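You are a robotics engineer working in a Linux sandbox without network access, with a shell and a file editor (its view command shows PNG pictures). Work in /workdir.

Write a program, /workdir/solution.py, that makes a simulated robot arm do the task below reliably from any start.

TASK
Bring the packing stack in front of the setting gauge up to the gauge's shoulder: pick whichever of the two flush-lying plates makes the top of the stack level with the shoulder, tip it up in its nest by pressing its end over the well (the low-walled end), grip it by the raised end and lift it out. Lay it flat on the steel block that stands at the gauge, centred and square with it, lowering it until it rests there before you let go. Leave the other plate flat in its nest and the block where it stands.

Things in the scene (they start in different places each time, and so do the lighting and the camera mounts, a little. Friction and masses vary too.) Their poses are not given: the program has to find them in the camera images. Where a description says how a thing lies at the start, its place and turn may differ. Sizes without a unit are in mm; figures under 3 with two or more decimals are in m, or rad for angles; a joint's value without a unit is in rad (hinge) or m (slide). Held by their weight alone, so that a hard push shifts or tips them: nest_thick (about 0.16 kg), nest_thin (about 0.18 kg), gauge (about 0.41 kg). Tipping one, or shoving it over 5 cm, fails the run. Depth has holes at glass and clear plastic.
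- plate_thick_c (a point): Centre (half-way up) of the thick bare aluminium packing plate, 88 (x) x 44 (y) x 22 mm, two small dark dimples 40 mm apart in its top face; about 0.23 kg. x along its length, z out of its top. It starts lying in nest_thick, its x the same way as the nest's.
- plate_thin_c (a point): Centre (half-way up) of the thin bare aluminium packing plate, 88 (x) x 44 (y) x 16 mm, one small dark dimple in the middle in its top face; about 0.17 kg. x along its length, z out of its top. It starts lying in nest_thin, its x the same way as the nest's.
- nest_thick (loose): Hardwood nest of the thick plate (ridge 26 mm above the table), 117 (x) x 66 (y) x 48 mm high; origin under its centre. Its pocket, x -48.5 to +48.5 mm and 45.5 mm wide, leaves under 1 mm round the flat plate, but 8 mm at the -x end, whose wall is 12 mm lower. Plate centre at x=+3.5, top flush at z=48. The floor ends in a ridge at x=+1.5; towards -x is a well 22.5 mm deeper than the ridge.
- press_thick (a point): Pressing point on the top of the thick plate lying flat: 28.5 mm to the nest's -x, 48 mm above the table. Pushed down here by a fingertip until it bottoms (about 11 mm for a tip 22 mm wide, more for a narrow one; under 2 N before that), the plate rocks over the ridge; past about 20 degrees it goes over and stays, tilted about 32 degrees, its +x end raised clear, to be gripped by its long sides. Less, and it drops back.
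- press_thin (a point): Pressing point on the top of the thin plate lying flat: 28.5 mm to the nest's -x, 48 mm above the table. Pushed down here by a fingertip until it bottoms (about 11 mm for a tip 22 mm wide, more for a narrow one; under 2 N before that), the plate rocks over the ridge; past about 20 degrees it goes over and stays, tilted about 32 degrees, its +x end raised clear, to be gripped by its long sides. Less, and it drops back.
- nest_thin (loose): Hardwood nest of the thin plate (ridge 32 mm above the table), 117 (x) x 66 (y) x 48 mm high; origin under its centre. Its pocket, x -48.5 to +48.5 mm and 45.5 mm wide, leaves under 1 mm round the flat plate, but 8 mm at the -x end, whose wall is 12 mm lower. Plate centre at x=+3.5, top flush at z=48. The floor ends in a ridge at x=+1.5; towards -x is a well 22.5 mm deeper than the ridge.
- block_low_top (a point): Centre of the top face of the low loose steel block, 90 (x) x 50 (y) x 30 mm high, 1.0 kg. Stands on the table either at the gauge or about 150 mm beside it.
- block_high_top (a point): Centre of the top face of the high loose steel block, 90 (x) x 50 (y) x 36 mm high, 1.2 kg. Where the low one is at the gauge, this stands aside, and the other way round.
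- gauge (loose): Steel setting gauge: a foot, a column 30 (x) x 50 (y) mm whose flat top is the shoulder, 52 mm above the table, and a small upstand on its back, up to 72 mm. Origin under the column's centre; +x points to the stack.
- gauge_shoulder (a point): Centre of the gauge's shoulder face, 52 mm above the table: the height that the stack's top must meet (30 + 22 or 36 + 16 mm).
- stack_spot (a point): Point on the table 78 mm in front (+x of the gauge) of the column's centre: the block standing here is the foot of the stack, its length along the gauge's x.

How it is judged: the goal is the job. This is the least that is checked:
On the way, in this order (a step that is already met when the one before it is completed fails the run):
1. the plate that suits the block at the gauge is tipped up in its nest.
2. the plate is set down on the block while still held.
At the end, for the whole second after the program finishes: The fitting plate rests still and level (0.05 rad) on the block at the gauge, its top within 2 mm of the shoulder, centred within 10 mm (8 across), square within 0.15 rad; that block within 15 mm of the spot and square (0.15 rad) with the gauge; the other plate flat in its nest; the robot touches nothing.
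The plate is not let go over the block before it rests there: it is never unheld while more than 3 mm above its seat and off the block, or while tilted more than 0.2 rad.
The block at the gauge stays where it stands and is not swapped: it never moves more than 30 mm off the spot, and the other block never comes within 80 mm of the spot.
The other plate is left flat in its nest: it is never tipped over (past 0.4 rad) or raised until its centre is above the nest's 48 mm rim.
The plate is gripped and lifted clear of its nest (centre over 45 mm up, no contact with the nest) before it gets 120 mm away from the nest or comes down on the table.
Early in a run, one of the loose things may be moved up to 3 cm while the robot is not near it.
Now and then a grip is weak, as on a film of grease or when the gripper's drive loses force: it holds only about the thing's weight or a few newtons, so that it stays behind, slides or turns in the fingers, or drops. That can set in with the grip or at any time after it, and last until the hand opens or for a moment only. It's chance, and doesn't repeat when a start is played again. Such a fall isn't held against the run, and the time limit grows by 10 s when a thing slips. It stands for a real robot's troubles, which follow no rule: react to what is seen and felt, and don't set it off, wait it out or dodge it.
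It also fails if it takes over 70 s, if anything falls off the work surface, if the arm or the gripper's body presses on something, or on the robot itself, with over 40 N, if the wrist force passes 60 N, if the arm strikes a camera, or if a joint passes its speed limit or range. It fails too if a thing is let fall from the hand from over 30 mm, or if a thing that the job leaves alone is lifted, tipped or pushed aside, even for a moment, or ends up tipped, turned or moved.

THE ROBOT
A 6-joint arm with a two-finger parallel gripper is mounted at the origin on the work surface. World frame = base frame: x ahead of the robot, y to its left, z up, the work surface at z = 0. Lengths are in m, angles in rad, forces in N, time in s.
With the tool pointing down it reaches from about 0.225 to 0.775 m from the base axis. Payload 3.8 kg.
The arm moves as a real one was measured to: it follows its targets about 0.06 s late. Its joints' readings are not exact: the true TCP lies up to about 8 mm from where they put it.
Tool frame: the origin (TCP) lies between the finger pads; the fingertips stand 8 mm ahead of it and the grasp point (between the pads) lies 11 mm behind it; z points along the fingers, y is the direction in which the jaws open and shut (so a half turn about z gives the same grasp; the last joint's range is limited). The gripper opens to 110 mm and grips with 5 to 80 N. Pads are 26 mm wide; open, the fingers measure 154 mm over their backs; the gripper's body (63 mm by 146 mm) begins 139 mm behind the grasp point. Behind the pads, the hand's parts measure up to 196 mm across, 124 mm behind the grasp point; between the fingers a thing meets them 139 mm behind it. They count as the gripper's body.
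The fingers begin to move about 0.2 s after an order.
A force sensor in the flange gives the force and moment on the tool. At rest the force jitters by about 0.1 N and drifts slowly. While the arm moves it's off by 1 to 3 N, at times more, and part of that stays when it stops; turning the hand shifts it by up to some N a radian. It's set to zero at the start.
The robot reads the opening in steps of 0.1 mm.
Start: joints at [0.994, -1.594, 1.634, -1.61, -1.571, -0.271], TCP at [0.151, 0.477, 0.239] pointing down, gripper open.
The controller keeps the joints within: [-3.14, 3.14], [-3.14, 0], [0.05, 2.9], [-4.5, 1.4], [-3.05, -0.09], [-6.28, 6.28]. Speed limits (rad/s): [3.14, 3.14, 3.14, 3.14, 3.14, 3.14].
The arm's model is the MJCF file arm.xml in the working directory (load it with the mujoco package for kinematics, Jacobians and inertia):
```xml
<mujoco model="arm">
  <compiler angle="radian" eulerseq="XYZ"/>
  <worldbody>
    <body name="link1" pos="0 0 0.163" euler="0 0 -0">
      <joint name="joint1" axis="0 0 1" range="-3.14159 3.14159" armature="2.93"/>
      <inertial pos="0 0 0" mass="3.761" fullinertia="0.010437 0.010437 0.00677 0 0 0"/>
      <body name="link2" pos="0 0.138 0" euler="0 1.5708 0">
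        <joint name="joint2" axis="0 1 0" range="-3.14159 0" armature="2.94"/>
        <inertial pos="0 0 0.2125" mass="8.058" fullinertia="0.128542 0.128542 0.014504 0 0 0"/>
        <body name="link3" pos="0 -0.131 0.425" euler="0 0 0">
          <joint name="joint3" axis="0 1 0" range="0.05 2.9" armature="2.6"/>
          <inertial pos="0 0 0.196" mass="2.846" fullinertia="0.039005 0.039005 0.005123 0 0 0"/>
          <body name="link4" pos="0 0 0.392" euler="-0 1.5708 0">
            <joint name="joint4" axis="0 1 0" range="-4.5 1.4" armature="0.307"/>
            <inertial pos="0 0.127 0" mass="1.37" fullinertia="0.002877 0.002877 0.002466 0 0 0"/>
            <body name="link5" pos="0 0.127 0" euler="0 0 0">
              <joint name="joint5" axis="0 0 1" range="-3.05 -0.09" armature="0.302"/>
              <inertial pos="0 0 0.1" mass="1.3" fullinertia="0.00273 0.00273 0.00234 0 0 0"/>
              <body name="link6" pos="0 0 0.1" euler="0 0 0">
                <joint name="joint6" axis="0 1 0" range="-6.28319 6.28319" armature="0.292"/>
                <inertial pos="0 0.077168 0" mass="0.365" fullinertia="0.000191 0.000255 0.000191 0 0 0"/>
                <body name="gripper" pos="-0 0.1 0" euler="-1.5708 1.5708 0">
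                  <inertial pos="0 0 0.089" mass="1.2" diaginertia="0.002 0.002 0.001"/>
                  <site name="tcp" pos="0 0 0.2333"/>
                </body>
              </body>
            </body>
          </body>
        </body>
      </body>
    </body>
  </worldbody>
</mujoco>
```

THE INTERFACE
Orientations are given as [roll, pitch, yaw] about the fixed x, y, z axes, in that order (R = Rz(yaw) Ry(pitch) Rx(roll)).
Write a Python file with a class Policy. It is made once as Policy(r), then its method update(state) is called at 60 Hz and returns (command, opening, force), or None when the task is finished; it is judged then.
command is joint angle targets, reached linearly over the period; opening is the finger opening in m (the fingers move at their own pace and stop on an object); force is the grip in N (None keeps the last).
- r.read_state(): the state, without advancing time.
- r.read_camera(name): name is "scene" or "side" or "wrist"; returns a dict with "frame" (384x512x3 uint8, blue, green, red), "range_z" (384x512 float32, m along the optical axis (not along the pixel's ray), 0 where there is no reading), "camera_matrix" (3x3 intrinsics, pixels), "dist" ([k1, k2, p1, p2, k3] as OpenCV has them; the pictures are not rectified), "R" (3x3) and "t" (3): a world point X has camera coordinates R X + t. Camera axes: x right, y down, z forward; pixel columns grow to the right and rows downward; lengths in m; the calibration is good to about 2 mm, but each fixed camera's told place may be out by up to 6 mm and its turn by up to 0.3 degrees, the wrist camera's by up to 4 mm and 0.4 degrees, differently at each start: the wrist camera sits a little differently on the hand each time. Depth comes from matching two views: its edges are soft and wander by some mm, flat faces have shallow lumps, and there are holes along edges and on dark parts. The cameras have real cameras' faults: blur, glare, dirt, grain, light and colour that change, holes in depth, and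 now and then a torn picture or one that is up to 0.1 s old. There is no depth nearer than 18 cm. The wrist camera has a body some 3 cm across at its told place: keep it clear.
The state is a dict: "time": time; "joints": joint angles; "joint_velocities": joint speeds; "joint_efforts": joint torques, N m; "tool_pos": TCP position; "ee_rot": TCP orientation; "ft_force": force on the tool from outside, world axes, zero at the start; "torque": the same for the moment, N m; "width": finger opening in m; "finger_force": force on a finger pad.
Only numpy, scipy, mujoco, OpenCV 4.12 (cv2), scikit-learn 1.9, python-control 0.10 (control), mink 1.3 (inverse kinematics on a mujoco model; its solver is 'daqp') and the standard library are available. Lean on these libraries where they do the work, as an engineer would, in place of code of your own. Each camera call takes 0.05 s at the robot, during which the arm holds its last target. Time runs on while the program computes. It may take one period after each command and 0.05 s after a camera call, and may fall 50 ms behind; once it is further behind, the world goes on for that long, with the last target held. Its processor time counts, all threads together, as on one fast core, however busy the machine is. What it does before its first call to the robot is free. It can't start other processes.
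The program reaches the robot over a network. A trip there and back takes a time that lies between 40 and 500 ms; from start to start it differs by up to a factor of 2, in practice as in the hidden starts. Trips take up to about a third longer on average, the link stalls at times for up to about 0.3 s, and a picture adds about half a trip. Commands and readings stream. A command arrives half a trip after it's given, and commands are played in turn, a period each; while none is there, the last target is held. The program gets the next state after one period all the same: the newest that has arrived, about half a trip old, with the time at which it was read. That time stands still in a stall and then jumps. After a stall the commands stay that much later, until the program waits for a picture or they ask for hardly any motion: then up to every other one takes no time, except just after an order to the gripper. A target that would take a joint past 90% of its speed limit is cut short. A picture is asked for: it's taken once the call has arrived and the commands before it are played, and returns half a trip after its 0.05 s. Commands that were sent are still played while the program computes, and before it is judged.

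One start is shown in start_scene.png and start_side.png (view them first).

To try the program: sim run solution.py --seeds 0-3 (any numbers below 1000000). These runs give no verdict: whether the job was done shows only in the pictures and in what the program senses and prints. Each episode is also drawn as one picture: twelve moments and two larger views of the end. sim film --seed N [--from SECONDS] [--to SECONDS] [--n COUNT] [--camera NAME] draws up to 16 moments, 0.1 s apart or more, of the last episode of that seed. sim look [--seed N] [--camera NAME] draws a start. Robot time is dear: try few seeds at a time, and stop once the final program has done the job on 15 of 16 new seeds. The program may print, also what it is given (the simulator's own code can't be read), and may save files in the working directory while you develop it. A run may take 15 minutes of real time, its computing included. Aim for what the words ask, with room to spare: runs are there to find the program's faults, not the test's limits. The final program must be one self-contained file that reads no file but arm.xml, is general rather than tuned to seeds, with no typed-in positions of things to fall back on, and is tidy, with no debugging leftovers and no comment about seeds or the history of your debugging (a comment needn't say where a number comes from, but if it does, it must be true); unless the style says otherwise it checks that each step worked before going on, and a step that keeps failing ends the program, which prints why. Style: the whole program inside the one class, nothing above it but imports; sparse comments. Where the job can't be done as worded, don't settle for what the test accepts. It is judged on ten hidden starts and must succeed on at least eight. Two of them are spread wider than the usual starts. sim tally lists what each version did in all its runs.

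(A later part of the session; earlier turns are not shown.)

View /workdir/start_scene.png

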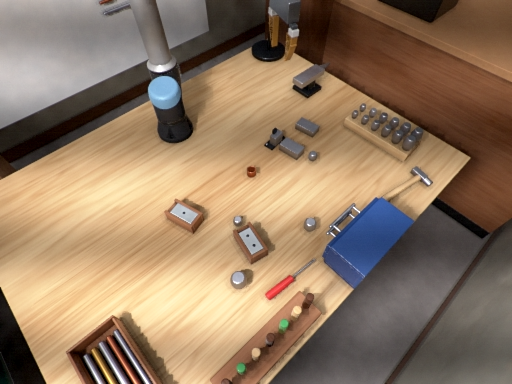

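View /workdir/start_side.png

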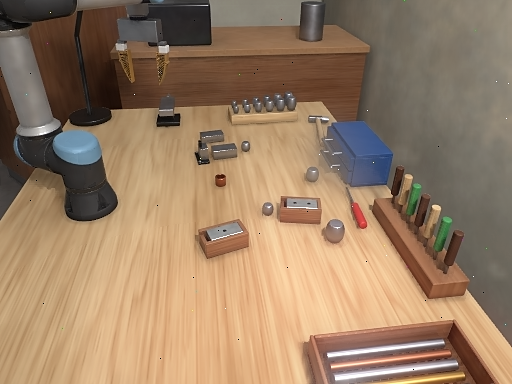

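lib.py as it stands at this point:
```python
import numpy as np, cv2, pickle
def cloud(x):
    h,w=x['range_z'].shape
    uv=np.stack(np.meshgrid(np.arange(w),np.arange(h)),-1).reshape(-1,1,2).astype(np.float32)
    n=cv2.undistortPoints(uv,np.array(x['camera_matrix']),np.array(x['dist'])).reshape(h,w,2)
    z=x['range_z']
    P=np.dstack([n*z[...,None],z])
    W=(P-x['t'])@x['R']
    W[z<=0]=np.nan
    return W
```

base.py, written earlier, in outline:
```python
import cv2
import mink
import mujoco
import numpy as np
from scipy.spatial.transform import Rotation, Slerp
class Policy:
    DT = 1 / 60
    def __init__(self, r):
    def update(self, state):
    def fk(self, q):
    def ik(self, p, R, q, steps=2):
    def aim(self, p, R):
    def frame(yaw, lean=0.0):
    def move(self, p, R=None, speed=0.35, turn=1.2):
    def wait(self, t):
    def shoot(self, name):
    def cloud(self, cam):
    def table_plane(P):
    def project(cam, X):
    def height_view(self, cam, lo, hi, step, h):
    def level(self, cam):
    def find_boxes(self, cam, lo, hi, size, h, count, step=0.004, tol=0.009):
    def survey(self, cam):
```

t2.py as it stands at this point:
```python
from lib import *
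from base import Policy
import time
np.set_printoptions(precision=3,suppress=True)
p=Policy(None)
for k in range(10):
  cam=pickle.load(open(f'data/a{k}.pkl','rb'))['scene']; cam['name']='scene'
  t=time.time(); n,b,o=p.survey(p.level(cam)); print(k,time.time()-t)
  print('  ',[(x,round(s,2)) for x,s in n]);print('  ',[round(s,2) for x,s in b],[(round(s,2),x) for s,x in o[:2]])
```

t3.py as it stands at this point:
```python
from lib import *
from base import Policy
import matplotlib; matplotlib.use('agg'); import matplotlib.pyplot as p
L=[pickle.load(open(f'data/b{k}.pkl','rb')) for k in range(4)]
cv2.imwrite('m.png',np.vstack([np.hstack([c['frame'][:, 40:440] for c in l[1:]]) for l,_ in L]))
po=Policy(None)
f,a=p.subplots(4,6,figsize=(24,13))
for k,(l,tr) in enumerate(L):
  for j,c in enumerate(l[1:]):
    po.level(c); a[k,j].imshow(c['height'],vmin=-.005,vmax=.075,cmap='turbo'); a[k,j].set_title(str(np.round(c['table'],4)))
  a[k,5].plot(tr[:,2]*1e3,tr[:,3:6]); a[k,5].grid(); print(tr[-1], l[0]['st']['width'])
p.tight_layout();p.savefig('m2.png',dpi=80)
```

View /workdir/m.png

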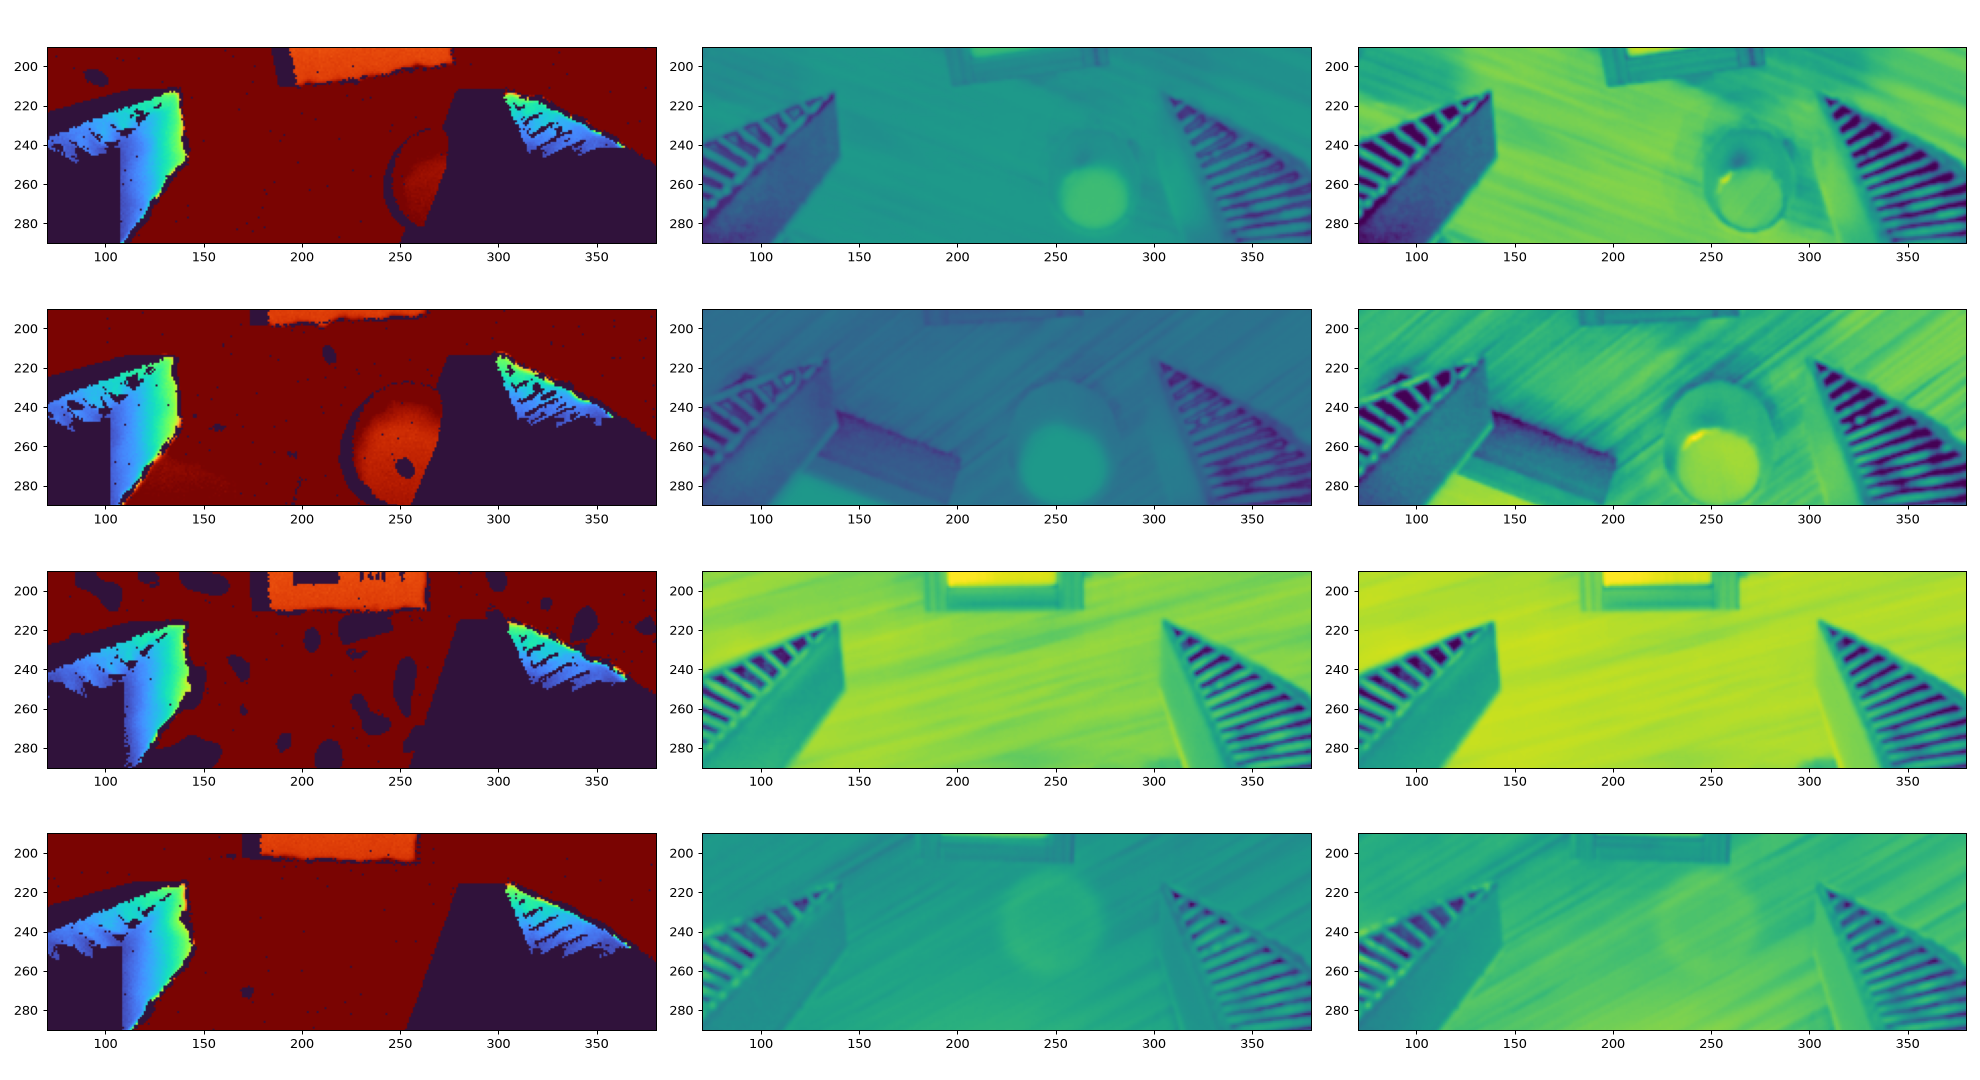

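```bash
cd /workdir; cat > t6.py <<'E'
from lib import *
from base import Policy
from scipy.spatial.transform import Rotation as Ro
np.set_printoptions(precision=2,suppress=True)
po=Policy(None)
A=[pickle.load(open(f'data/a{k}.pkl','rb')) for k in range(10)]
def prep(f):
  I=np.log(f.astype(np.float32).mean(2)+8); return cv2.GaussianBlur(I,(0,0),.7)-cv2.GaussianBlur(I,(0,0),4)
ref=prep(A[2]['wrist']['frame'])
boxes=[(80,210,145,262),(300,210,365,262)]
S=[]
for d in A:
  I=prep(d['wrist']['frame']); s=[]
  for x0,y0,x1,y1 in boxes:
    M=cv2.matchTemplate(I[y0-12:y1+12,x0-12:x1+12],ref[y0:y1,x0:x1],cv2.TM_CCOEFF_NORMED)
    i,j=np.unravel_index(M.argmax(),M.shape)
    pk=lambda a,b,c:(a-c)/(2*(a-2*b+c))
    s+=[j-12+pk(*M[i,j-1:j+2]),i-12+pk(*M[i-1:i+2,j])]
  S.append(s); print(np.array(s),M.max(),d['st']['width'])
S=np.array(S); print(S.mean(0),S.std(0)); S-=S.mean(0)
import matplotlib; matplotlib.use('agg'); import matplotlib.pyplot as p
f,a=p.subplots(1,2,figsize=(20,14))
c=A[0]['wrist']; Rt=Ro.from_euler('xyz',A[0]['st']['ee_rot']).as_matrix(); pt=A[0]['st']['tool_pos']
for n,sg in enumerate((1,-1)):
  m=np.mean([cv2.warpAffine(d['wrist']['frame']/d['wrist']['frame'].mean()*130,np.float32([[1,0,-s[2*n]],[0,1,-s[2*n+1]]]),(512,384),flags=cv2.INTER_CUBIC) for d,s in zip(A,S)],0).astype(np.float32)
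  y,z=np.meshgrid(np.arange(-8,25,.1),np.arange(-50,25,.1))
  X=np.dstack([y*0-12.5,sg*(55.25+y),z])/1e3
  u,v=po.project(c,X@Rt.T+pt)
  a[n].imshow(cv2.remap(m,u,v,cv2.INTER_CUBIC).clip(0,255).astype(np.uint8)[...,::-1],origin='lower',extent=[-8,25,-50,25]); a[n].set_yticks(np.arange(-50,25,2)); a[n].set_xticks(np.arange(-8,25,2)); a[n].grid(alpha=.3)
  X=np.array([[-.0125,sg*.05525,-.06],[-.0125,sg*.05525,.008],[.0125,sg*.05525,.008]])
  np.save(f'data/mean{n}.npy',m)
p.tight_layout();p.savefig('m.png',dpi=90)
E
python t6.py
```

View /workdir/m.png

```text
[-1.7   7.81  3.41  9.11] 0.67730415 0.110502
[-7.3   6.45 -3.06  7.12] 0.781503 0.110502
[-0. -0.  0. -0.] 1.0 0.110502
[-3.77  3.86  2.18  5.2 ] 0.7837286 0.110502
[-0.33  6.4   2.49  9.31] 0.7196212 0.110502
[ 0.24 -3.8   2.62 -2.11] 0.90238476 0.110502
[-4.81  4.48 -0.04  5.05] 0.84042 0.110502
[-0.45  2.93  4.74  4.84] 0.6402516 0.110502
[-2.59  5.6  -1.72  2.11] 0.66302496 0.110502
[-4.86  4.32 -0.87  6.95] 0.7410898 0.110502
[-2.56  3.8   0.97  4.76] [2.43 3.27 2.36 3.57]
```

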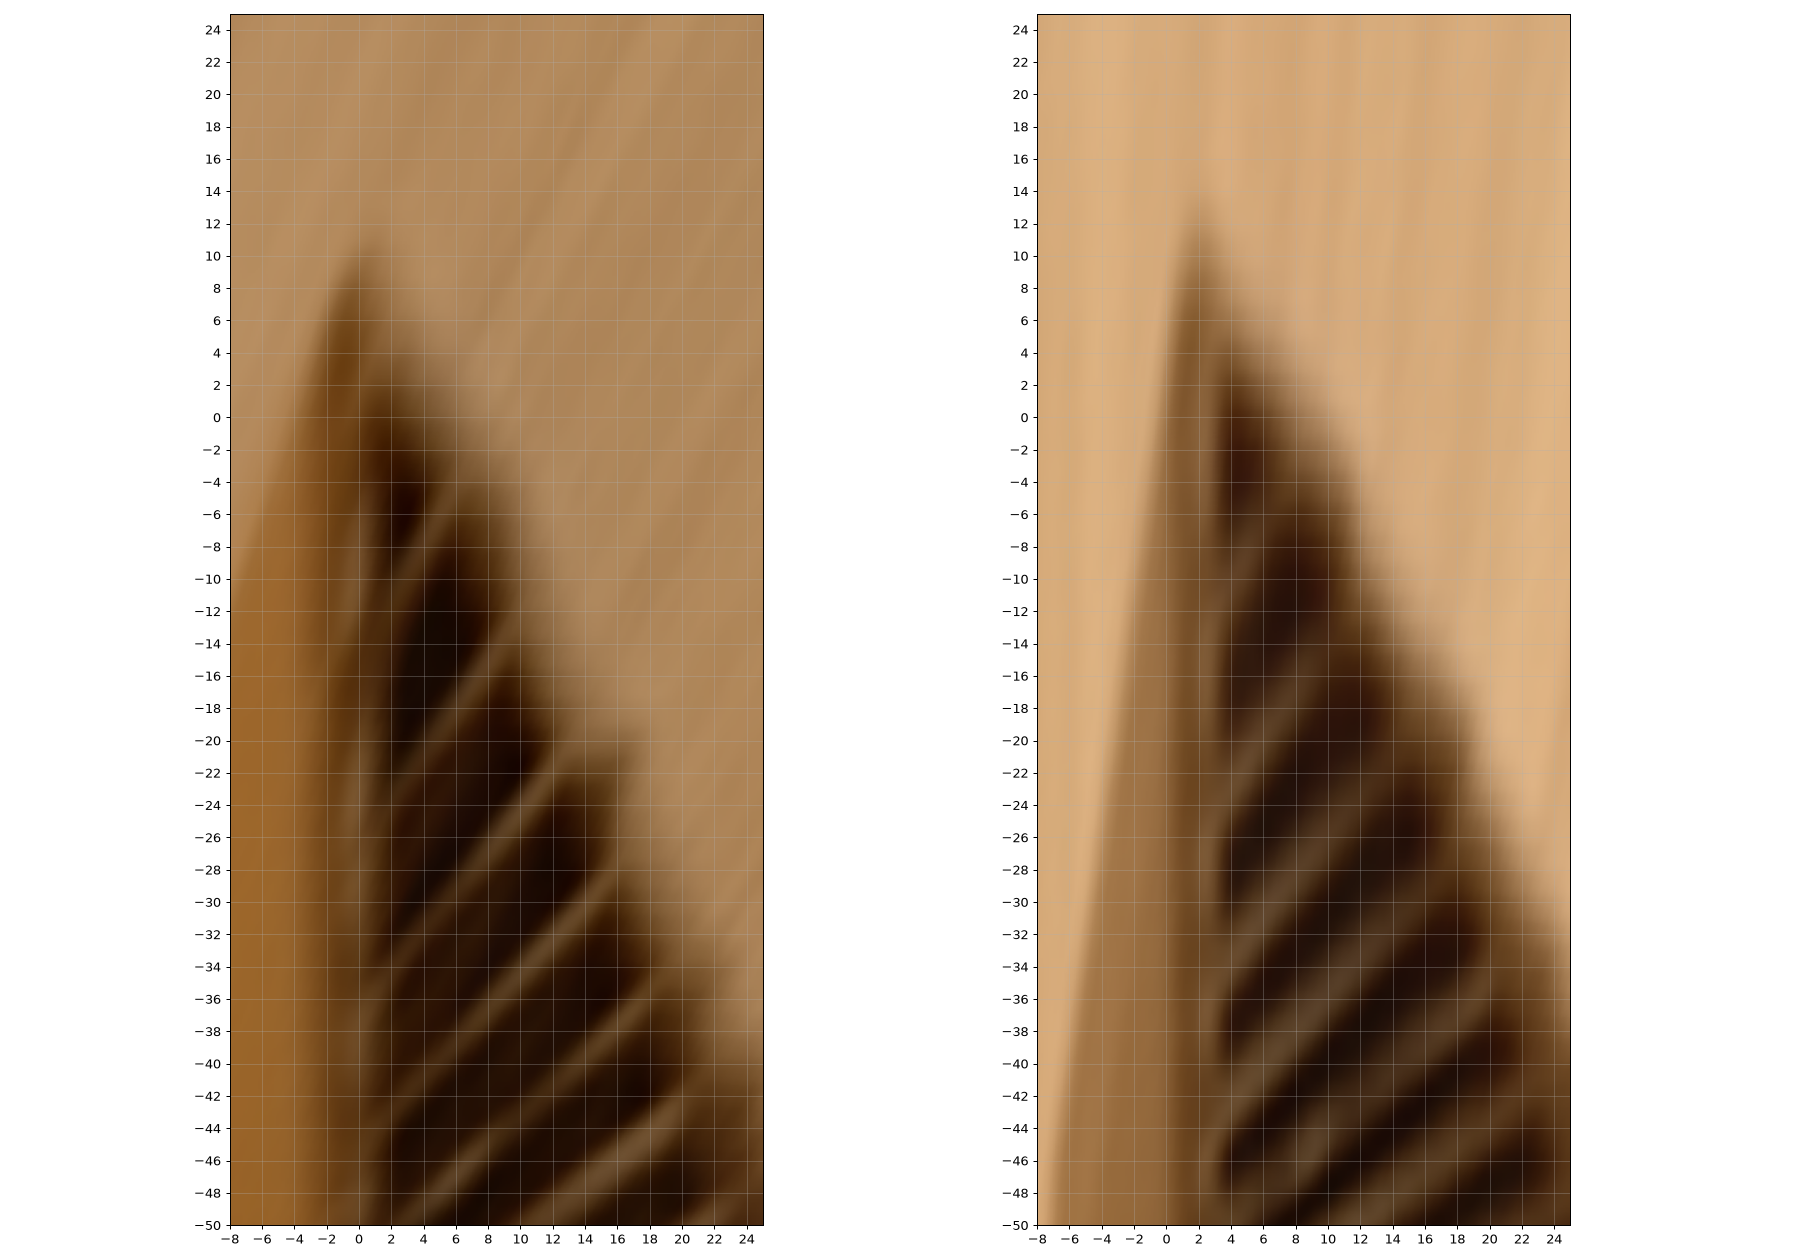

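```bash
cd /workdir; cat > solution.py <<'E'
import cv2
import mink
import mujoco
import numpy as np
from scipy.spatial.transform import Rotation


class Policy:
    """Tips the fitting plate up in its nest, lifts it out and lays it on the block at the gauge.

    Poses are 4x4 matrices in the world frame. A plate's or block's pose is that of the centre
    of its upper face; a plate's x points to the end that is raised and gripped.
    """

    DT = 1 / 60
    PLATE, BLOCK, NEST = (0.088, 0.044), (0.09, 0.05), (0.117, 0.066)
    RIM, SHOULDER, SPOT = 0.048, 0.052, 0.078
    TIP, TIP_HALF = 0.008, 0.0125
    OPEN, NARROW, GRIP = 0.11, 0.066, 60.0
    AREA = (0.12, -0.65), (0.85, 0.65)
    # A finger's slotted side as the wrist camera shows it, in mm: (out from the pad, tool z).
    SLOTS = [(2.2, 3), (5.5, -2), (9.2, -11), (12.7, -19), (16, -26), (18.7, -33), (21, -40), (23, -50), (2.2, -50)]
    RIBS = [((1, -12.5), (7, -2)), ((1, -25), (10.5, -12.5)), ((1, -35.5), (14, -20.5)),
            ((1, -44.5), (17.5, -27)), ((4, -51), (20, -34.5)), ((11, -50.5), (22.5, -41))]

    class Failure(Exception):
        pass

    def __init__(self, r):
        cv2.setNumThreads(1)
        self.r = r
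        self.model = mujoco.MjModel.from_xml_path("arm.xml")
        self.config = mink.Configuration(self.model)
        self.task = mink.FrameTask("tcp", "site", 1.0, 0.3, lm_damping=1e-3)
        self.limits = [mink.ConfigurationLimit(self.model)]
        self.rng = np.random.default_rng(0)
        self.rays = {}
        self.finger_fits = []
        self.mount = np.zeros(3)
        self.z_bias = 0.0
        self.solids = []
        self.q = None
        self.opening, self.force = self.OPEN, self.GRIP
        self.job = self.run()

    def update(self, state):
        self.state = state
        if self.q is None:
            self.q = np.array(state["joints"], float)
            self.config.update(self.q)
            self.T = self.config.get_transform_frame_to_world("tcp", "site").as_matrix()
        try:
            next(self.job)
        except StopIteration:
            return None
        except self.Failure as why:
            self.say(f"giving up: {why}")
            return None
        return self.q.copy(), self.opening, self.force

    def say(self, text):
        print(f"{self.state['time']:5.1f} s  {text}")

    # Geometry

    @staticmethod
    def pose(x=0.0, y=0.0, z=0.0, yaw=0.0, pitch=0.0, roll=0.0):
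        T = np.eye(4)
        T[:3, :3] = Rotation.from_euler("xyz", [roll, pitch, yaw]).as_matrix()
        T[:3, 3] = x, y, z
        return T

    def hand(self, x, y, z, lean=0.0):
        """Tool pose with the fingertips at (x, y, z), the hand leaning towards +x."""
        return self.pose(x, y, z, pitch=lean, roll=np.pi) @ self.pose(z=-self.TIP)

    def flat(self, T):
        return self.pose(*T[:3, 3], yaw=self.yaw(T))

    def facing(self, T, direction):
        return T if T[:3, 0] @ direction >= 0 else T @ self.pose(yaw=np.pi)

    @staticmethod
    def yaw(T):
        return np.arctan2(-T[0, 1], T[1, 1])

    @staticmethod
    def tilt(T):
        return np.arccos(np.clip(T[2, 2], -1, 1))

    @staticmethod
    def local(T, X):
        return (X - T[:3, 3]) @ T[:3, :3]

    @staticmethod
    def raised(T, dz):
        T = T.copy()
        T[2, 3] += dz
        return T

    # Motion

    def ik(self, T, q, steps=2):
        self.config.update(q)
        self.task.set_target(mink.SE3.from_matrix(T))
        for _ in range(steps):
            v = mink.solve_ik(self.config, [self.task], 1.0, "daqp", 1e-7, limits=self.limits)
            self.config.integrate_inplace(v, 1.0)
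        return self.config.q

    def aim(self, T):
        """Steps to T, over several periods if a joint would otherwise turn too fast."""
        q0, q1 = self.q, self.ik(T, self.q)
        n = int(np.abs(q1 - q0).max() / (2.4 * self.DT)) + 1
        self.T = T
        for i in range(1, n + 1):
            self.q = q0 + (q1 - q0) * i / n
            yield

    def move(self, T, pace=1.0):
        T0 = self.T
        d = T[:3, 3] - T0[:3, 3]
        w = Rotation.from_matrix(T[:3, :3] @ T0[:3, :3].T).as_rotvec()
        far, turn = np.linalg.norm(d), np.linalg.norm(w)
        n = int(max(far / 0.35, turn / 1.1, 2.2 * np.sqrt(far), 1.1 * np.sqrt(turn), 0.2) / pace / self.DT)
        for s in np.arange(1, n + 1) / n:
            s = s ** 3 * (10 - 15 * s + 6 * s * s)
            S = np.eye(4)
            S[:3, :3] = Rotation.from_rotvec(s * w).as_matrix() @ T0[:3, :3]
            S[:3, 3] = T0[:3, 3] + s * d
            yield from self.aim(S)

    def wait(self, seconds):
        for _ in range(int(seconds / self.DT)):
            yield

    def lag(self):
        return np.linalg.norm(self.state["tool_pos"] - self.T[:3, 3])

    def settle(self):
        """Waits until the readings have caught up with the commands; returns the resting force."""
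        for _ in range(90):
            if self.lag() < 0.0004:
                break
            yield
        forces = []
        for _ in range(8):
            yield
            forces.append(self.state["ft_force"])
        return np.mean(forces, axis=0)

    def creep(self, path, speed, limit, lead):
        """Follows a list of poses slowly; returns the TCP position at which the upward force
        passed the limit, or None. Commands stay at most `lead` ahead of the readings."""
        rest = (yield from self.settle())[2]
        for goal in path:
            start = self.T
            n = int(np.linalg.norm(goal[:3, 3] - start[:3, 3]) / (speed * self.DT)) + 1
            i = idle = 0
            while i < n:
                if self.state["ft_force"][2] - rest > limit:
                    return np.array(self.state["tool_pos"])
                if self.lag() > lead and idle < 60:
                    idle += 1
                    yield
                    continue
                i, idle = i + 1, 0
                T = goal.copy()
                T[:3, 3] = start[:3, 3] + (goal[:3, 3] - start[:3, 3]) * i / n
                yield from self.aim(T)
        for _ in range(60):
            if self.state["ft_force"][2] - rest > limit:
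                return np.array(self.state["tool_pos"])
            if self.lag() < 0.0004:
                break
            yield
        return None

    def fingers(self, opening):
        """Orders an opening and waits until the fingers are there or have stopped on something."""
        self.opening = opening
        t0, widths = self.state["time"], []
        while self.state["time"] - t0 < 3.0 and abs(self.state["width"] - opening) > 0.0015:
            yield
            widths.append((self.state["time"], self.state["width"]))
            before = [w for t, w in widths if t < self.state["time"] - 0.15]
            moved = abs(self.state["width"] - widths[0][1]) > 0.002
            if moved and before and abs(before[-1] - self.state["width"]) < 0.0003:
                break

    # Vision

    @staticmethod
    def project(cam, X):
        C = X @ cam["R"].T + cam["t"]
        x, y = C[..., 0] / C[..., 2], C[..., 1] / C[..., 2]
        k1, k2, p1, p2, k3 = cam["dist"]
        r2 = x * x + y * y
        g = 1 + r2 * (k1 + r2 * (k2 + r2 * k3))
        K = cam["camera_matrix"]
        u = K[0, 0] * (x * g + 2 * p1 * x * y + p2 * (r2 + 2 * x * x)) + K[0, 2]
        v = K[1, 1] * (y * g + p1 * (r2 + 2 * y * y) + 2 * p2 * x * y) + K[1, 2]
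        return u.astype(np.float32), v.astype(np.float32)

    def snap(self, name):
        cam = dict(self.r.read_camera(name))
        for key in ("camera_matrix", "dist", "R", "t"):
            cam[key] = np.array(cam[key], float)
        return self.develop(cam, name)

    def look(self):
        yield from self.wait(0.2)
        cam = self.snap("wrist")
        yield
        return cam

    def develop(self, cam, name):
        """Adds world points, the table's plane, heights above it and a mask of bare metal."""
        if name == "wrist":
            if abs(self.state["width"] - self.OPEN) < 0.002 and self.opening == self.OPEN:
                self.fit_mount(cam)
            cam["t"] = cam["t"] - cam["R"] @ (self.T[:3, :3] @ self.mount + [0, 0, self.z_bias])
        z = cam["range_z"]
        if name not in self.rays:
            uv = np.mgrid[:z.shape[0], :z.shape[1]][::-1].reshape(2, -1).T.astype(np.float32)
            xy = cv2.undistortPoints(uv[:, None], cam["camera_matrix"], cam["dist"]).reshape(*z.shape, 2)
            self.rays[name] = np.dstack([xy, np.ones_like(z)])
        C = self.rays[name] * np.where(z > 0, z, np.nan)[..., None]
        P = cv2.transform(C, np.c_[cam["R"].T, -cam["R"].T @ cam["t"]])
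        S = P[::5, ::5].reshape(-1, 3).astype(float)
        S = S[(np.abs(S[:, 2]) < 0.025) & (S[:, 0] > self.AREA[0][0]) & (np.abs(S[:, 1]) < self.AREA[1][1])]
        if len(S) < 200:
            return None
        A = np.c_[S[:, :2], np.ones(len(S))]
        plane = np.array([0, 0, np.median(S[:, 2])])
        for tol in (0.01, 0.006, 0.004, 0.003):
            near = np.abs(A @ plane - S[:, 2]) < tol
            plane = np.linalg.lstsq(A[near], S[near, 2], rcond=None)[0]
        table = self.pose(z=plane[2], pitch=-plane[0], roll=plane[1])
        height = (P[..., 2] - plane[0] * P[..., 0] - plane[1] * P[..., 1] - plane[2]).astype(np.float32)
        shade = np.log(cv2.GaussianBlur(cam["frame"].astype(np.float32), (0, 0), 0.6) + 8)
        blue = cv2.blur(shade[..., 0] - shade[..., 2], (3, 3))
        wood = np.median(blue[::4, ::4][np.abs(height[::4, ::4]) < 0.004])
        cam.update(points=P, table=table, height=height, shade=shade, metal=blue > wood + 0.12)
        return cam

    def fit_mount(self, cam):
        """Finds how far the wrist camera sits from its told place by the open fingers' slots."""
        image = np.log(cam["frame"].mean(2, dtype=np.float32) + 8)
        reach, rows, shifts = 11, [], []

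        def sharpen(a):
            return cv2.GaussianBlur(a, (0, 0), 0.8) - cv2.GaussianBlur(a, (0, 0), 4)

        for side in (1, -1):
            def pixels(outline, offset=np.zeros(3)):
                y, z = np.array(outline).T / 1000
                X = np.c_[0 * y - self.TIP_HALF, side * (self.state["width"] / 2 + y), z] - offset
                return np.column_stack(self.project(cam, X @ self.T[:3, :3].T + self.T[:3, 3]))

            slots = pixels(self.SLOTS)
            lo, hi = slots.min(0).astype(int) - 6, slots.max(0).astype(int) - 2
            art = np.full((*(4 * (hi - lo + 20))[::-1], 1), 255, np.uint8)
            cv2.fillPoly(art, [np.int32(4 * (slots - lo) + 2)], 0)
            cv2.polylines(art, [np.int32(4 * (pixels(rib) - lo) + 2) for rib in self.RIBS], False, 200, 9)
            art = sharpen(cv2.resize(art, None, fx=0.25, fy=0.25, interpolation=cv2.INTER_AREA).astype(np.float32))
            area = sharpen(image[lo[1] - reach:hi[1] + reach, lo[0] - reach:hi[0] + reach])
            match = cv2.matchTemplate(area, art[:-20, :-20], cv2.TM_CCOEFF_NORMED)
            _, best, _, at = cv2.minMaxLoc(cv2.resize(match, None, fx=8, fy=8, interpolation=cv2.INTER_CUBIC))
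            if best < 0.4:
                return
            shifts += list((np.array(at) + 0.5) / 8 - 0.5 - reach)
            rows.append(np.array([(pixels(self.SLOTS, e) - slots).mean(0) for e in np.eye(3) * 1e-3]).T)
        A, b = np.vstack(rows), np.array(shifts)
        offset = np.linalg.solve(A.T @ A + 0.03 * np.eye(3), A.T @ b)
        if np.abs(A @ offset - b).max() < 2.0:
            self.finger_fits.append(offset / 1000)
            self.mount = np.median(self.finger_fits, axis=0)

    def rectify(self, cam, image, T, half, step):
        """The image as it lies on the xy plane of T, centred on T's origin."""
        nx, ny = (int(h / step) for h in half)
        y, x = np.mgrid[-ny:ny + 1, -nx:nx + 1] * step
        u, v = self.project(cam, T[:3, 3] + x[..., None] * T[:3, 0] + y[..., None] * T[:3, 1])
        return cv2.remap(image, u, v, cv2.INTER_LINEAR, borderValue=[np.nan] * 4)

    def match_box(self, T, face, around, step, size, yaws, count=1):
        """Best (pose, score) pairs for a rectangle filled with `face` and ringed by little `around`."""
        h, w = face.shape
        n = int(np.hypot(h, w))
        inner, edge, outer = (tuple(int((s + m) / step) | 1 for s in size) for m in (0, step, 0.012 + 5 * step))
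        scores = []
        for yaw in yaws:
            M = cv2.getRotationMatrix2D((w // 2, h // 2), np.degrees(yaw), 1)
            M[:, 2] += n // 2 - w // 2, n // 2 - h // 2
            a, b = cv2.warpAffine(face, M, (n, n)), cv2.warpAffine(around, M, (n, n))
            ring = cv2.boxFilter(b, -1, outer, normalize=False) - cv2.boxFilter(b, -1, edge, normalize=False)
            score = cv2.blur(a, inner) - ring / float(np.prod(outer) - np.prod(edge))
            scores.append(cv2.warpAffine(score, M, (w, h), flags=cv2.WARP_INVERSE_MAP | cv2.INTER_LINEAR))
        scores = np.array(scores)
        best, found = scores.max(0), []
        for _ in range(count):
            _, score, _, (j, i) = cv2.minMaxLoc(best)
            yaw = yaws[scores[:, i, j].argmax()]
            found.append((T @ self.pose((j - w // 2) * step, (i - h // 2) * step, yaw=yaw), score))
            cv2.circle(best, (j, i), int(0.06 / step), -1, -1)
        return found

    def find_boxes(self, cam, centre, half, size, height, step, yaws, count=1, tol=0.008):
        """Level rectangles of a given size at a given height above the table."""
        T = cam["table"] @ self.pose(centre[0], centre[1], height)
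        H = (self.rectify(cam, cam["height"], T, half, step) - height) / tol
        face = np.nan_to_num(np.clip(1.5 - np.abs(H), 0, 1), nan=0.4)
        around = np.nan_to_num(np.clip(1.5 + H, 0, 1), nan=0.2)
        return self.match_box(T, face, around, step, size, yaws, count)

    def height_at(self, cam, T, half):
        H = self.rectify(cam, cam["height"], T, half, 0.002)
        return np.nanmedian(H) if np.isfinite(H).sum() > 5 else np.nan

    def fit_edges(self, cam, T, size, reach=0.003, step=0.0005):
        """Refines a rectangle's pose within its plane by the colour edges of its four sides."""
        a, b, n = round(size[0] / 2 / step), round(size[1] / 2 / step), round(reach / step)
        best = -np.inf, T
        for yaw in np.linspace(-0.06, 0.06, 13):
            S = T @ self.pose(yaw=yaw)
            image = np.nan_to_num(self.rectify(cam, cam["shade"], S, np.array(size) / 2 + 2 * reach, step))
            cy, cx = image.shape[0] // 2, image.shape[1] // 2
            score, shift = 0, []
            for profile, c, half in ((image[cy - b + 6:cy + b - 5].mean(0), cx, a),
                                     (image[:, cx - a + 6:cx + a - 5].mean(1), cy, b)):
                edge = np.sqrt(np.linalg.norm(np.gradient(profile, axis=0), axis=1))
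                both = edge[c - half - n:c - half + n + 1] + edge[c + half - n:c + half + n + 1]
                both = np.convolve(both, [0.25, 0.5, 0.25], "same")
                score += both.max() * (1 if half == a else 2)
                shift.append((both.argmax() - n) * step)
            if score > best[0]:
                best = score, S @ self.pose(*shift)
        return best[1]

    def survey(self, cam):
        """Rough poses of the block at the gauge, the spare block and both nests."""
        lo, hi = np.array(self.AREA)
        area, yaws = ((lo + hi) / 2, (hi - lo) / 2), np.linspace(-np.pi / 2, np.pi / 2, 18, endpoint=False)
        nests = self.find_boxes(cam, *area, (0.108, self.NEST[1]), self.RIM, 0.004, yaws, 2)
        blocks = self.find_boxes(cam, *area, self.BLOCK, 0.032, 0.004, yaws, 2, 0.007)
        if min(score for _, score in nests + blocks) < 0.4:
            return None
        options = []
        for (T, _), (other, _) in (blocks, blocks[::-1]):
            for S in (T, T @ self.pose(yaw=np.pi)):
                H = self.rectify(cam, cam["height"], S @ self.pose(-self.SPOT, 0, 0.024), (0.02, 0.03), 0.004)
                options.append((np.mean((H > 0.044) & (H < 0.08)), S, other))
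        column, block, spare = max(options, key=lambda option: option[0])
        return (block, spare, [T for T, _ in nests]) if column > 0.08 else None

    def see_block(self, cam, guess):
        """The block's pose, its x pointing away from the gauge, and its height."""
        yaws = self.yaw(guess) + np.linspace(-0.36, 0.36, 13)
        (T, score), = self.find_boxes(cam, guess[:2, 3], (0.1, 0.1), self.BLOCK, 0.033, 0.0015, yaws)
        height = self.height_at(cam, T, (0.035, 0.018))
        if score < 0.55 or not min(abs(height - 0.030), abs(height - 0.036)) < 0.002:
            return None
        return self.fit_edges(cam, T @ self.pose(z=height - 0.033), self.BLOCK), height

    def see_nest(self, cam, guess):
        """The pose of the plate lying flat in a nest, x away from the well, and its dimples."""
        found = self.see_plate(cam, guess[:3, 3], 0.085)
        if found is None or self.tilt(found) > 0.1 or abs(self.height_at(cam, found, (0.04, 0.02)) - self.RIM) > 0.003:
            return None
        ends = [self.height_at(cam, found @ self.pose(x), (0.003, 0.016)) for x in (-0.052, 0.052)]
        low = [not h > self.RIM - 0.005 for h in ends]
        if low[0] == low[1]:
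            return None
        T = found if low[0] else found @ self.pose(yaw=np.pi)
        dimples = self.dimples(cam, T)
        return (T, dimples) if dimples else None

    def dimples(self, cam, T):
        def dark(x):
            patch = self.rectify(cam, cam["shade"], T @ self.pose(x), (0.0025, 0.0025), 0.0005)
            return np.median(self.rectify(cam, cam["shade"], T @ self.pose(x), (0.01, 0.014), 0.001)) - patch.mean()

        one, two = dark(0), min(dark(-0.02), dark(0.02))
        return 1 if one > max(0.15, 3 * two) else 2 if two > max(0.15, 3 * one) else 0

    def see_plate(self, cam, near, radius):
        """The pose of the plate's broad face that is turned to the camera, whichever way it lies."""
        P = cam["points"]
        X = P[::2, ::2][(cam["metal"] & (cam["height"] > 0.008))[::2, ::2]].astype(float)
        X = X[np.linalg.norm(X - near, axis=1) < radius]
        for T, half in self.solids:
            X = X[(np.abs(self.local(T, X)) > half).any(1)]
        if len(X) < 100:
            return None
        a, b, c = X[self.rng.integers(len(X), size=(3, 80))]
        normals = np.cross(b - a, c - a)
        normals /= np.linalg.norm(normals, axis=1, keepdims=True) + 1e-15
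        fits = np.abs(X @ normals.T - (a * normals).sum(1)) < 0.0015
        fits[:, np.linalg.norm(normals, axis=1) < 0.5] = False
        inside = fits[:, fits.sum(0).argmax()]
        for _ in range(3):
            if inside.sum() < 80:
                return None
            centre = X[inside].mean(0)
            axes = np.linalg.eigh(np.cov(X[inside].T))[1]
            inside = np.abs((X - centre) @ axes[:, 0]) < 0.0015
        up = axes[:, 0] * np.sign(axes[:, 0] @ (-cam["R"].T @ cam["t"] - centre))
        T = np.eye(4)
        T[:3] = np.c_[axes[:, 2], np.cross(up, axes[:, 2]), up, centre]
        off = np.abs((P - centre.astype(np.float32)) @ up.astype(np.float32))
        mask = np.float32(cam["metal"] * np.where(np.isnan(off), 0.6, off < 0.003))
        face = np.nan_to_num(self.rectify(cam, mask, T, (0.075, 0.06), 0.001))
        yaws = np.linspace(-0.6, 0.6, 21)
        (T, score), = self.match_box(T, face, face, 0.001, self.PLATE, yaws)
        self.score = score
        return self.fit_edges(cam, T, self.PLATE) if score > 0.55 else None

    def run(self):
        yield
E
cat > t7.py <<'E'
from lib import *
from solution import Policy
from scipy.spatial.transform import Rotation as Ro
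import time
np.set_printoptions(precision=2,suppress=True)
def setT(po,st):
  po.state=st; po.T=po.pose(*st['tool_pos'],*st['ee_rot'][::-1])
for k in range(10):
  d=pickle.load(open(f'data/a{k}.pkl','rb')); po=Policy(None); setT(po,d['st']); po.develop(d['wrist'],'wrist')
  t=time.time(); s=po.survey(po.develop(d['scene'],'scene'))
  print(po.mount*1e3,len(po.finger_fits),round(time.time()-t,2),s and (s[0][:2,3],round(po.yaw(s[0]),2)))
rows=[]
def draw(c,T,size):
  im=c['frame'].copy(); im=(im*(130/im.mean())).clip(0,255).astype(np.uint8)
  v=po.rectify(c,im.astype(np.float32),T,(.07,.045),.0003); v=np.nan_to_num(v).astype(np.uint8)
  cy,cx=v.shape[0]//2,v.shape[1]//2; a,b=round(size[0]/.0006),round(size[1]/.0006)
  cv2.rectangle(v,(cx-a,cy-b),(cx+a,cy+b),(0,255,0),1); cv2.circle(v,(cx,cy),2,(0,0,255)); return v
for k in range(4):
  l,tr=pickle.load(open(f'data/b{k}.pkl','rb')); po=Policy(None); row=[]
  for c in l:
    setT(po,c['st']); t=time.time(); po.develop(c,'wrist'); t1=time.time()-t
    g=c['guess']
    if c['tag']=='gauge':
      T,h=po.see_block(c,po.pose(g[0],g[1],.035,g[2])); print('block',T[:3,3]*1e3,h); row.append(draw(c,T,po.BLOCK))
    if c['tag'] in('nest','tipped'):
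      T,n=po.see_nest(c,po.pose(g[0],g[1],.05,g[2])); print('nest',T[:3,3]*1e3,round(po.yaw(T),3),round(po.tilt(T),3),n,round(po.score,2),round(t1,3),round(time.time()-t,3)); row.append(draw(c,T,po.PLATE))
  print(np.array(po.finger_fits).T*1e3); rows.append(np.hstack(row))
cv2.imwrite('m.png',np.vstack(rows))
E
python t7.py
```

View /workdir/m.png

```text
[-0.71  2.29  3.26] 1 0.56 (array([0.51, 0.28]), np.float64(-0.0))
[-0.56 -1.36  1.9 ] 1 0.62 (array([0.58, 0.14]), np.float64(0.0))
[ 1.63  1.19 -2.09] 1 0.49 (array([0.65, 0.18]), np.float64(-0.0))
[1.13 1.17 2.9 ] 1 0.51 (array([0.44, 0.34]), np.float64(-0.0))
[-1.64  2.04  0.48] 1 0.56 (array([0.59, 0.19]), np.float64(-0.17))
[ 3.97  2.18 -0.77] 1 1.75 (array([0.55, 0.22]), np.float64(-0.35))
[0.74 0.28 2.2 ] 1 1.81 (array([0.49, 0.31]), np.float64(0.17))
[1.43 3.13 2.1 ] 1 1.76 (array([0.55, 0.23]), np.float64(0.0))
[0.62 2.26 3.95] 1 2.16 (array([0.45, 0.28]), np.float64(0.0))
[0.08 0.04 1.88] 1 2.14 (array([0.52, 0.2 ]), np.float64(-0.0))
block [439.19 341.14  39.89] 0.035815194
nest [586.04  -9.03  52.31] 0.538 0.013 1 0.93 0.028 0.168
nest [ 432.61 -335.15   52.2 ] -0.277 0.012 2 0.92 0.033 0.162
nest [ 433.1  -335.2    52.24] -0.275 0.015 2 0.93 0.025 0.111
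[[1.2  0.7  0.38 0.67 0.7 ]
 [1.15 0.84 0.47 0.86 0.86]
 [3.   2.31 1.78 2.21 2.2 ]]
block [584.14 143.77  37.76] 0.036170628
nest [592.61 -80.52  49.64] -0.592 0.011 2 0.94 0.036 0.153
nest [ 655.83 -241.39   50.49] 0.518 0.015 1 0.91 0.035 0.168
nest [ 657.65 -240.3    50.8 ] 0.515 0.01 1 0.92 0.026 0.134
[[-0.52 -0.87 -1.12 -0.95 -0.99]
 [-1.38 -1.79 -2.04 -1.58 -1.58]
 [ 2.    1.69  1.24  1.39  1.4 ]]
block [515.75 279.18  34.9 ] 0.029860234
nest [ 503.2  -123.     52.86] -0.253 0.012 1 0.84 0.027 0.134
nest [ 424.45 -349.06   53.1 ] 0.35 0.013 2 0.84 0.025 0.12
nest [ 425.67 -348.76   53.03] 0.353 0.011 2 0.8 0.035 0.15
[[-0.78 -1.42 -1.39 -1.57 -1.39]
 [ 2.29  1.78  1.78  1.78  1.98]
 [ 3.29  2.22  2.21  1.94  2.31]]
block [593.27 186.16  40.78] 0.035819657
nest [ 528.68 -130.98   52.33] -0.558 0.009 1 0.92 0.035 0.171
nest [ 433.91 -240.33   52.3 ] -0.258 0.007 2 0.93 0.032 0.154
nest [ 435.88 -240.9    52.36] -0.263 0.008 2 0.9 0.027 0.119
[[-1.6  -1.92 -2.03 -2.28 -2.28]
 [ 2.02  1.88  1.97  1.59  1.66]
 [ 0.57  0.35  0.27 -0.17 -0.18]]
```

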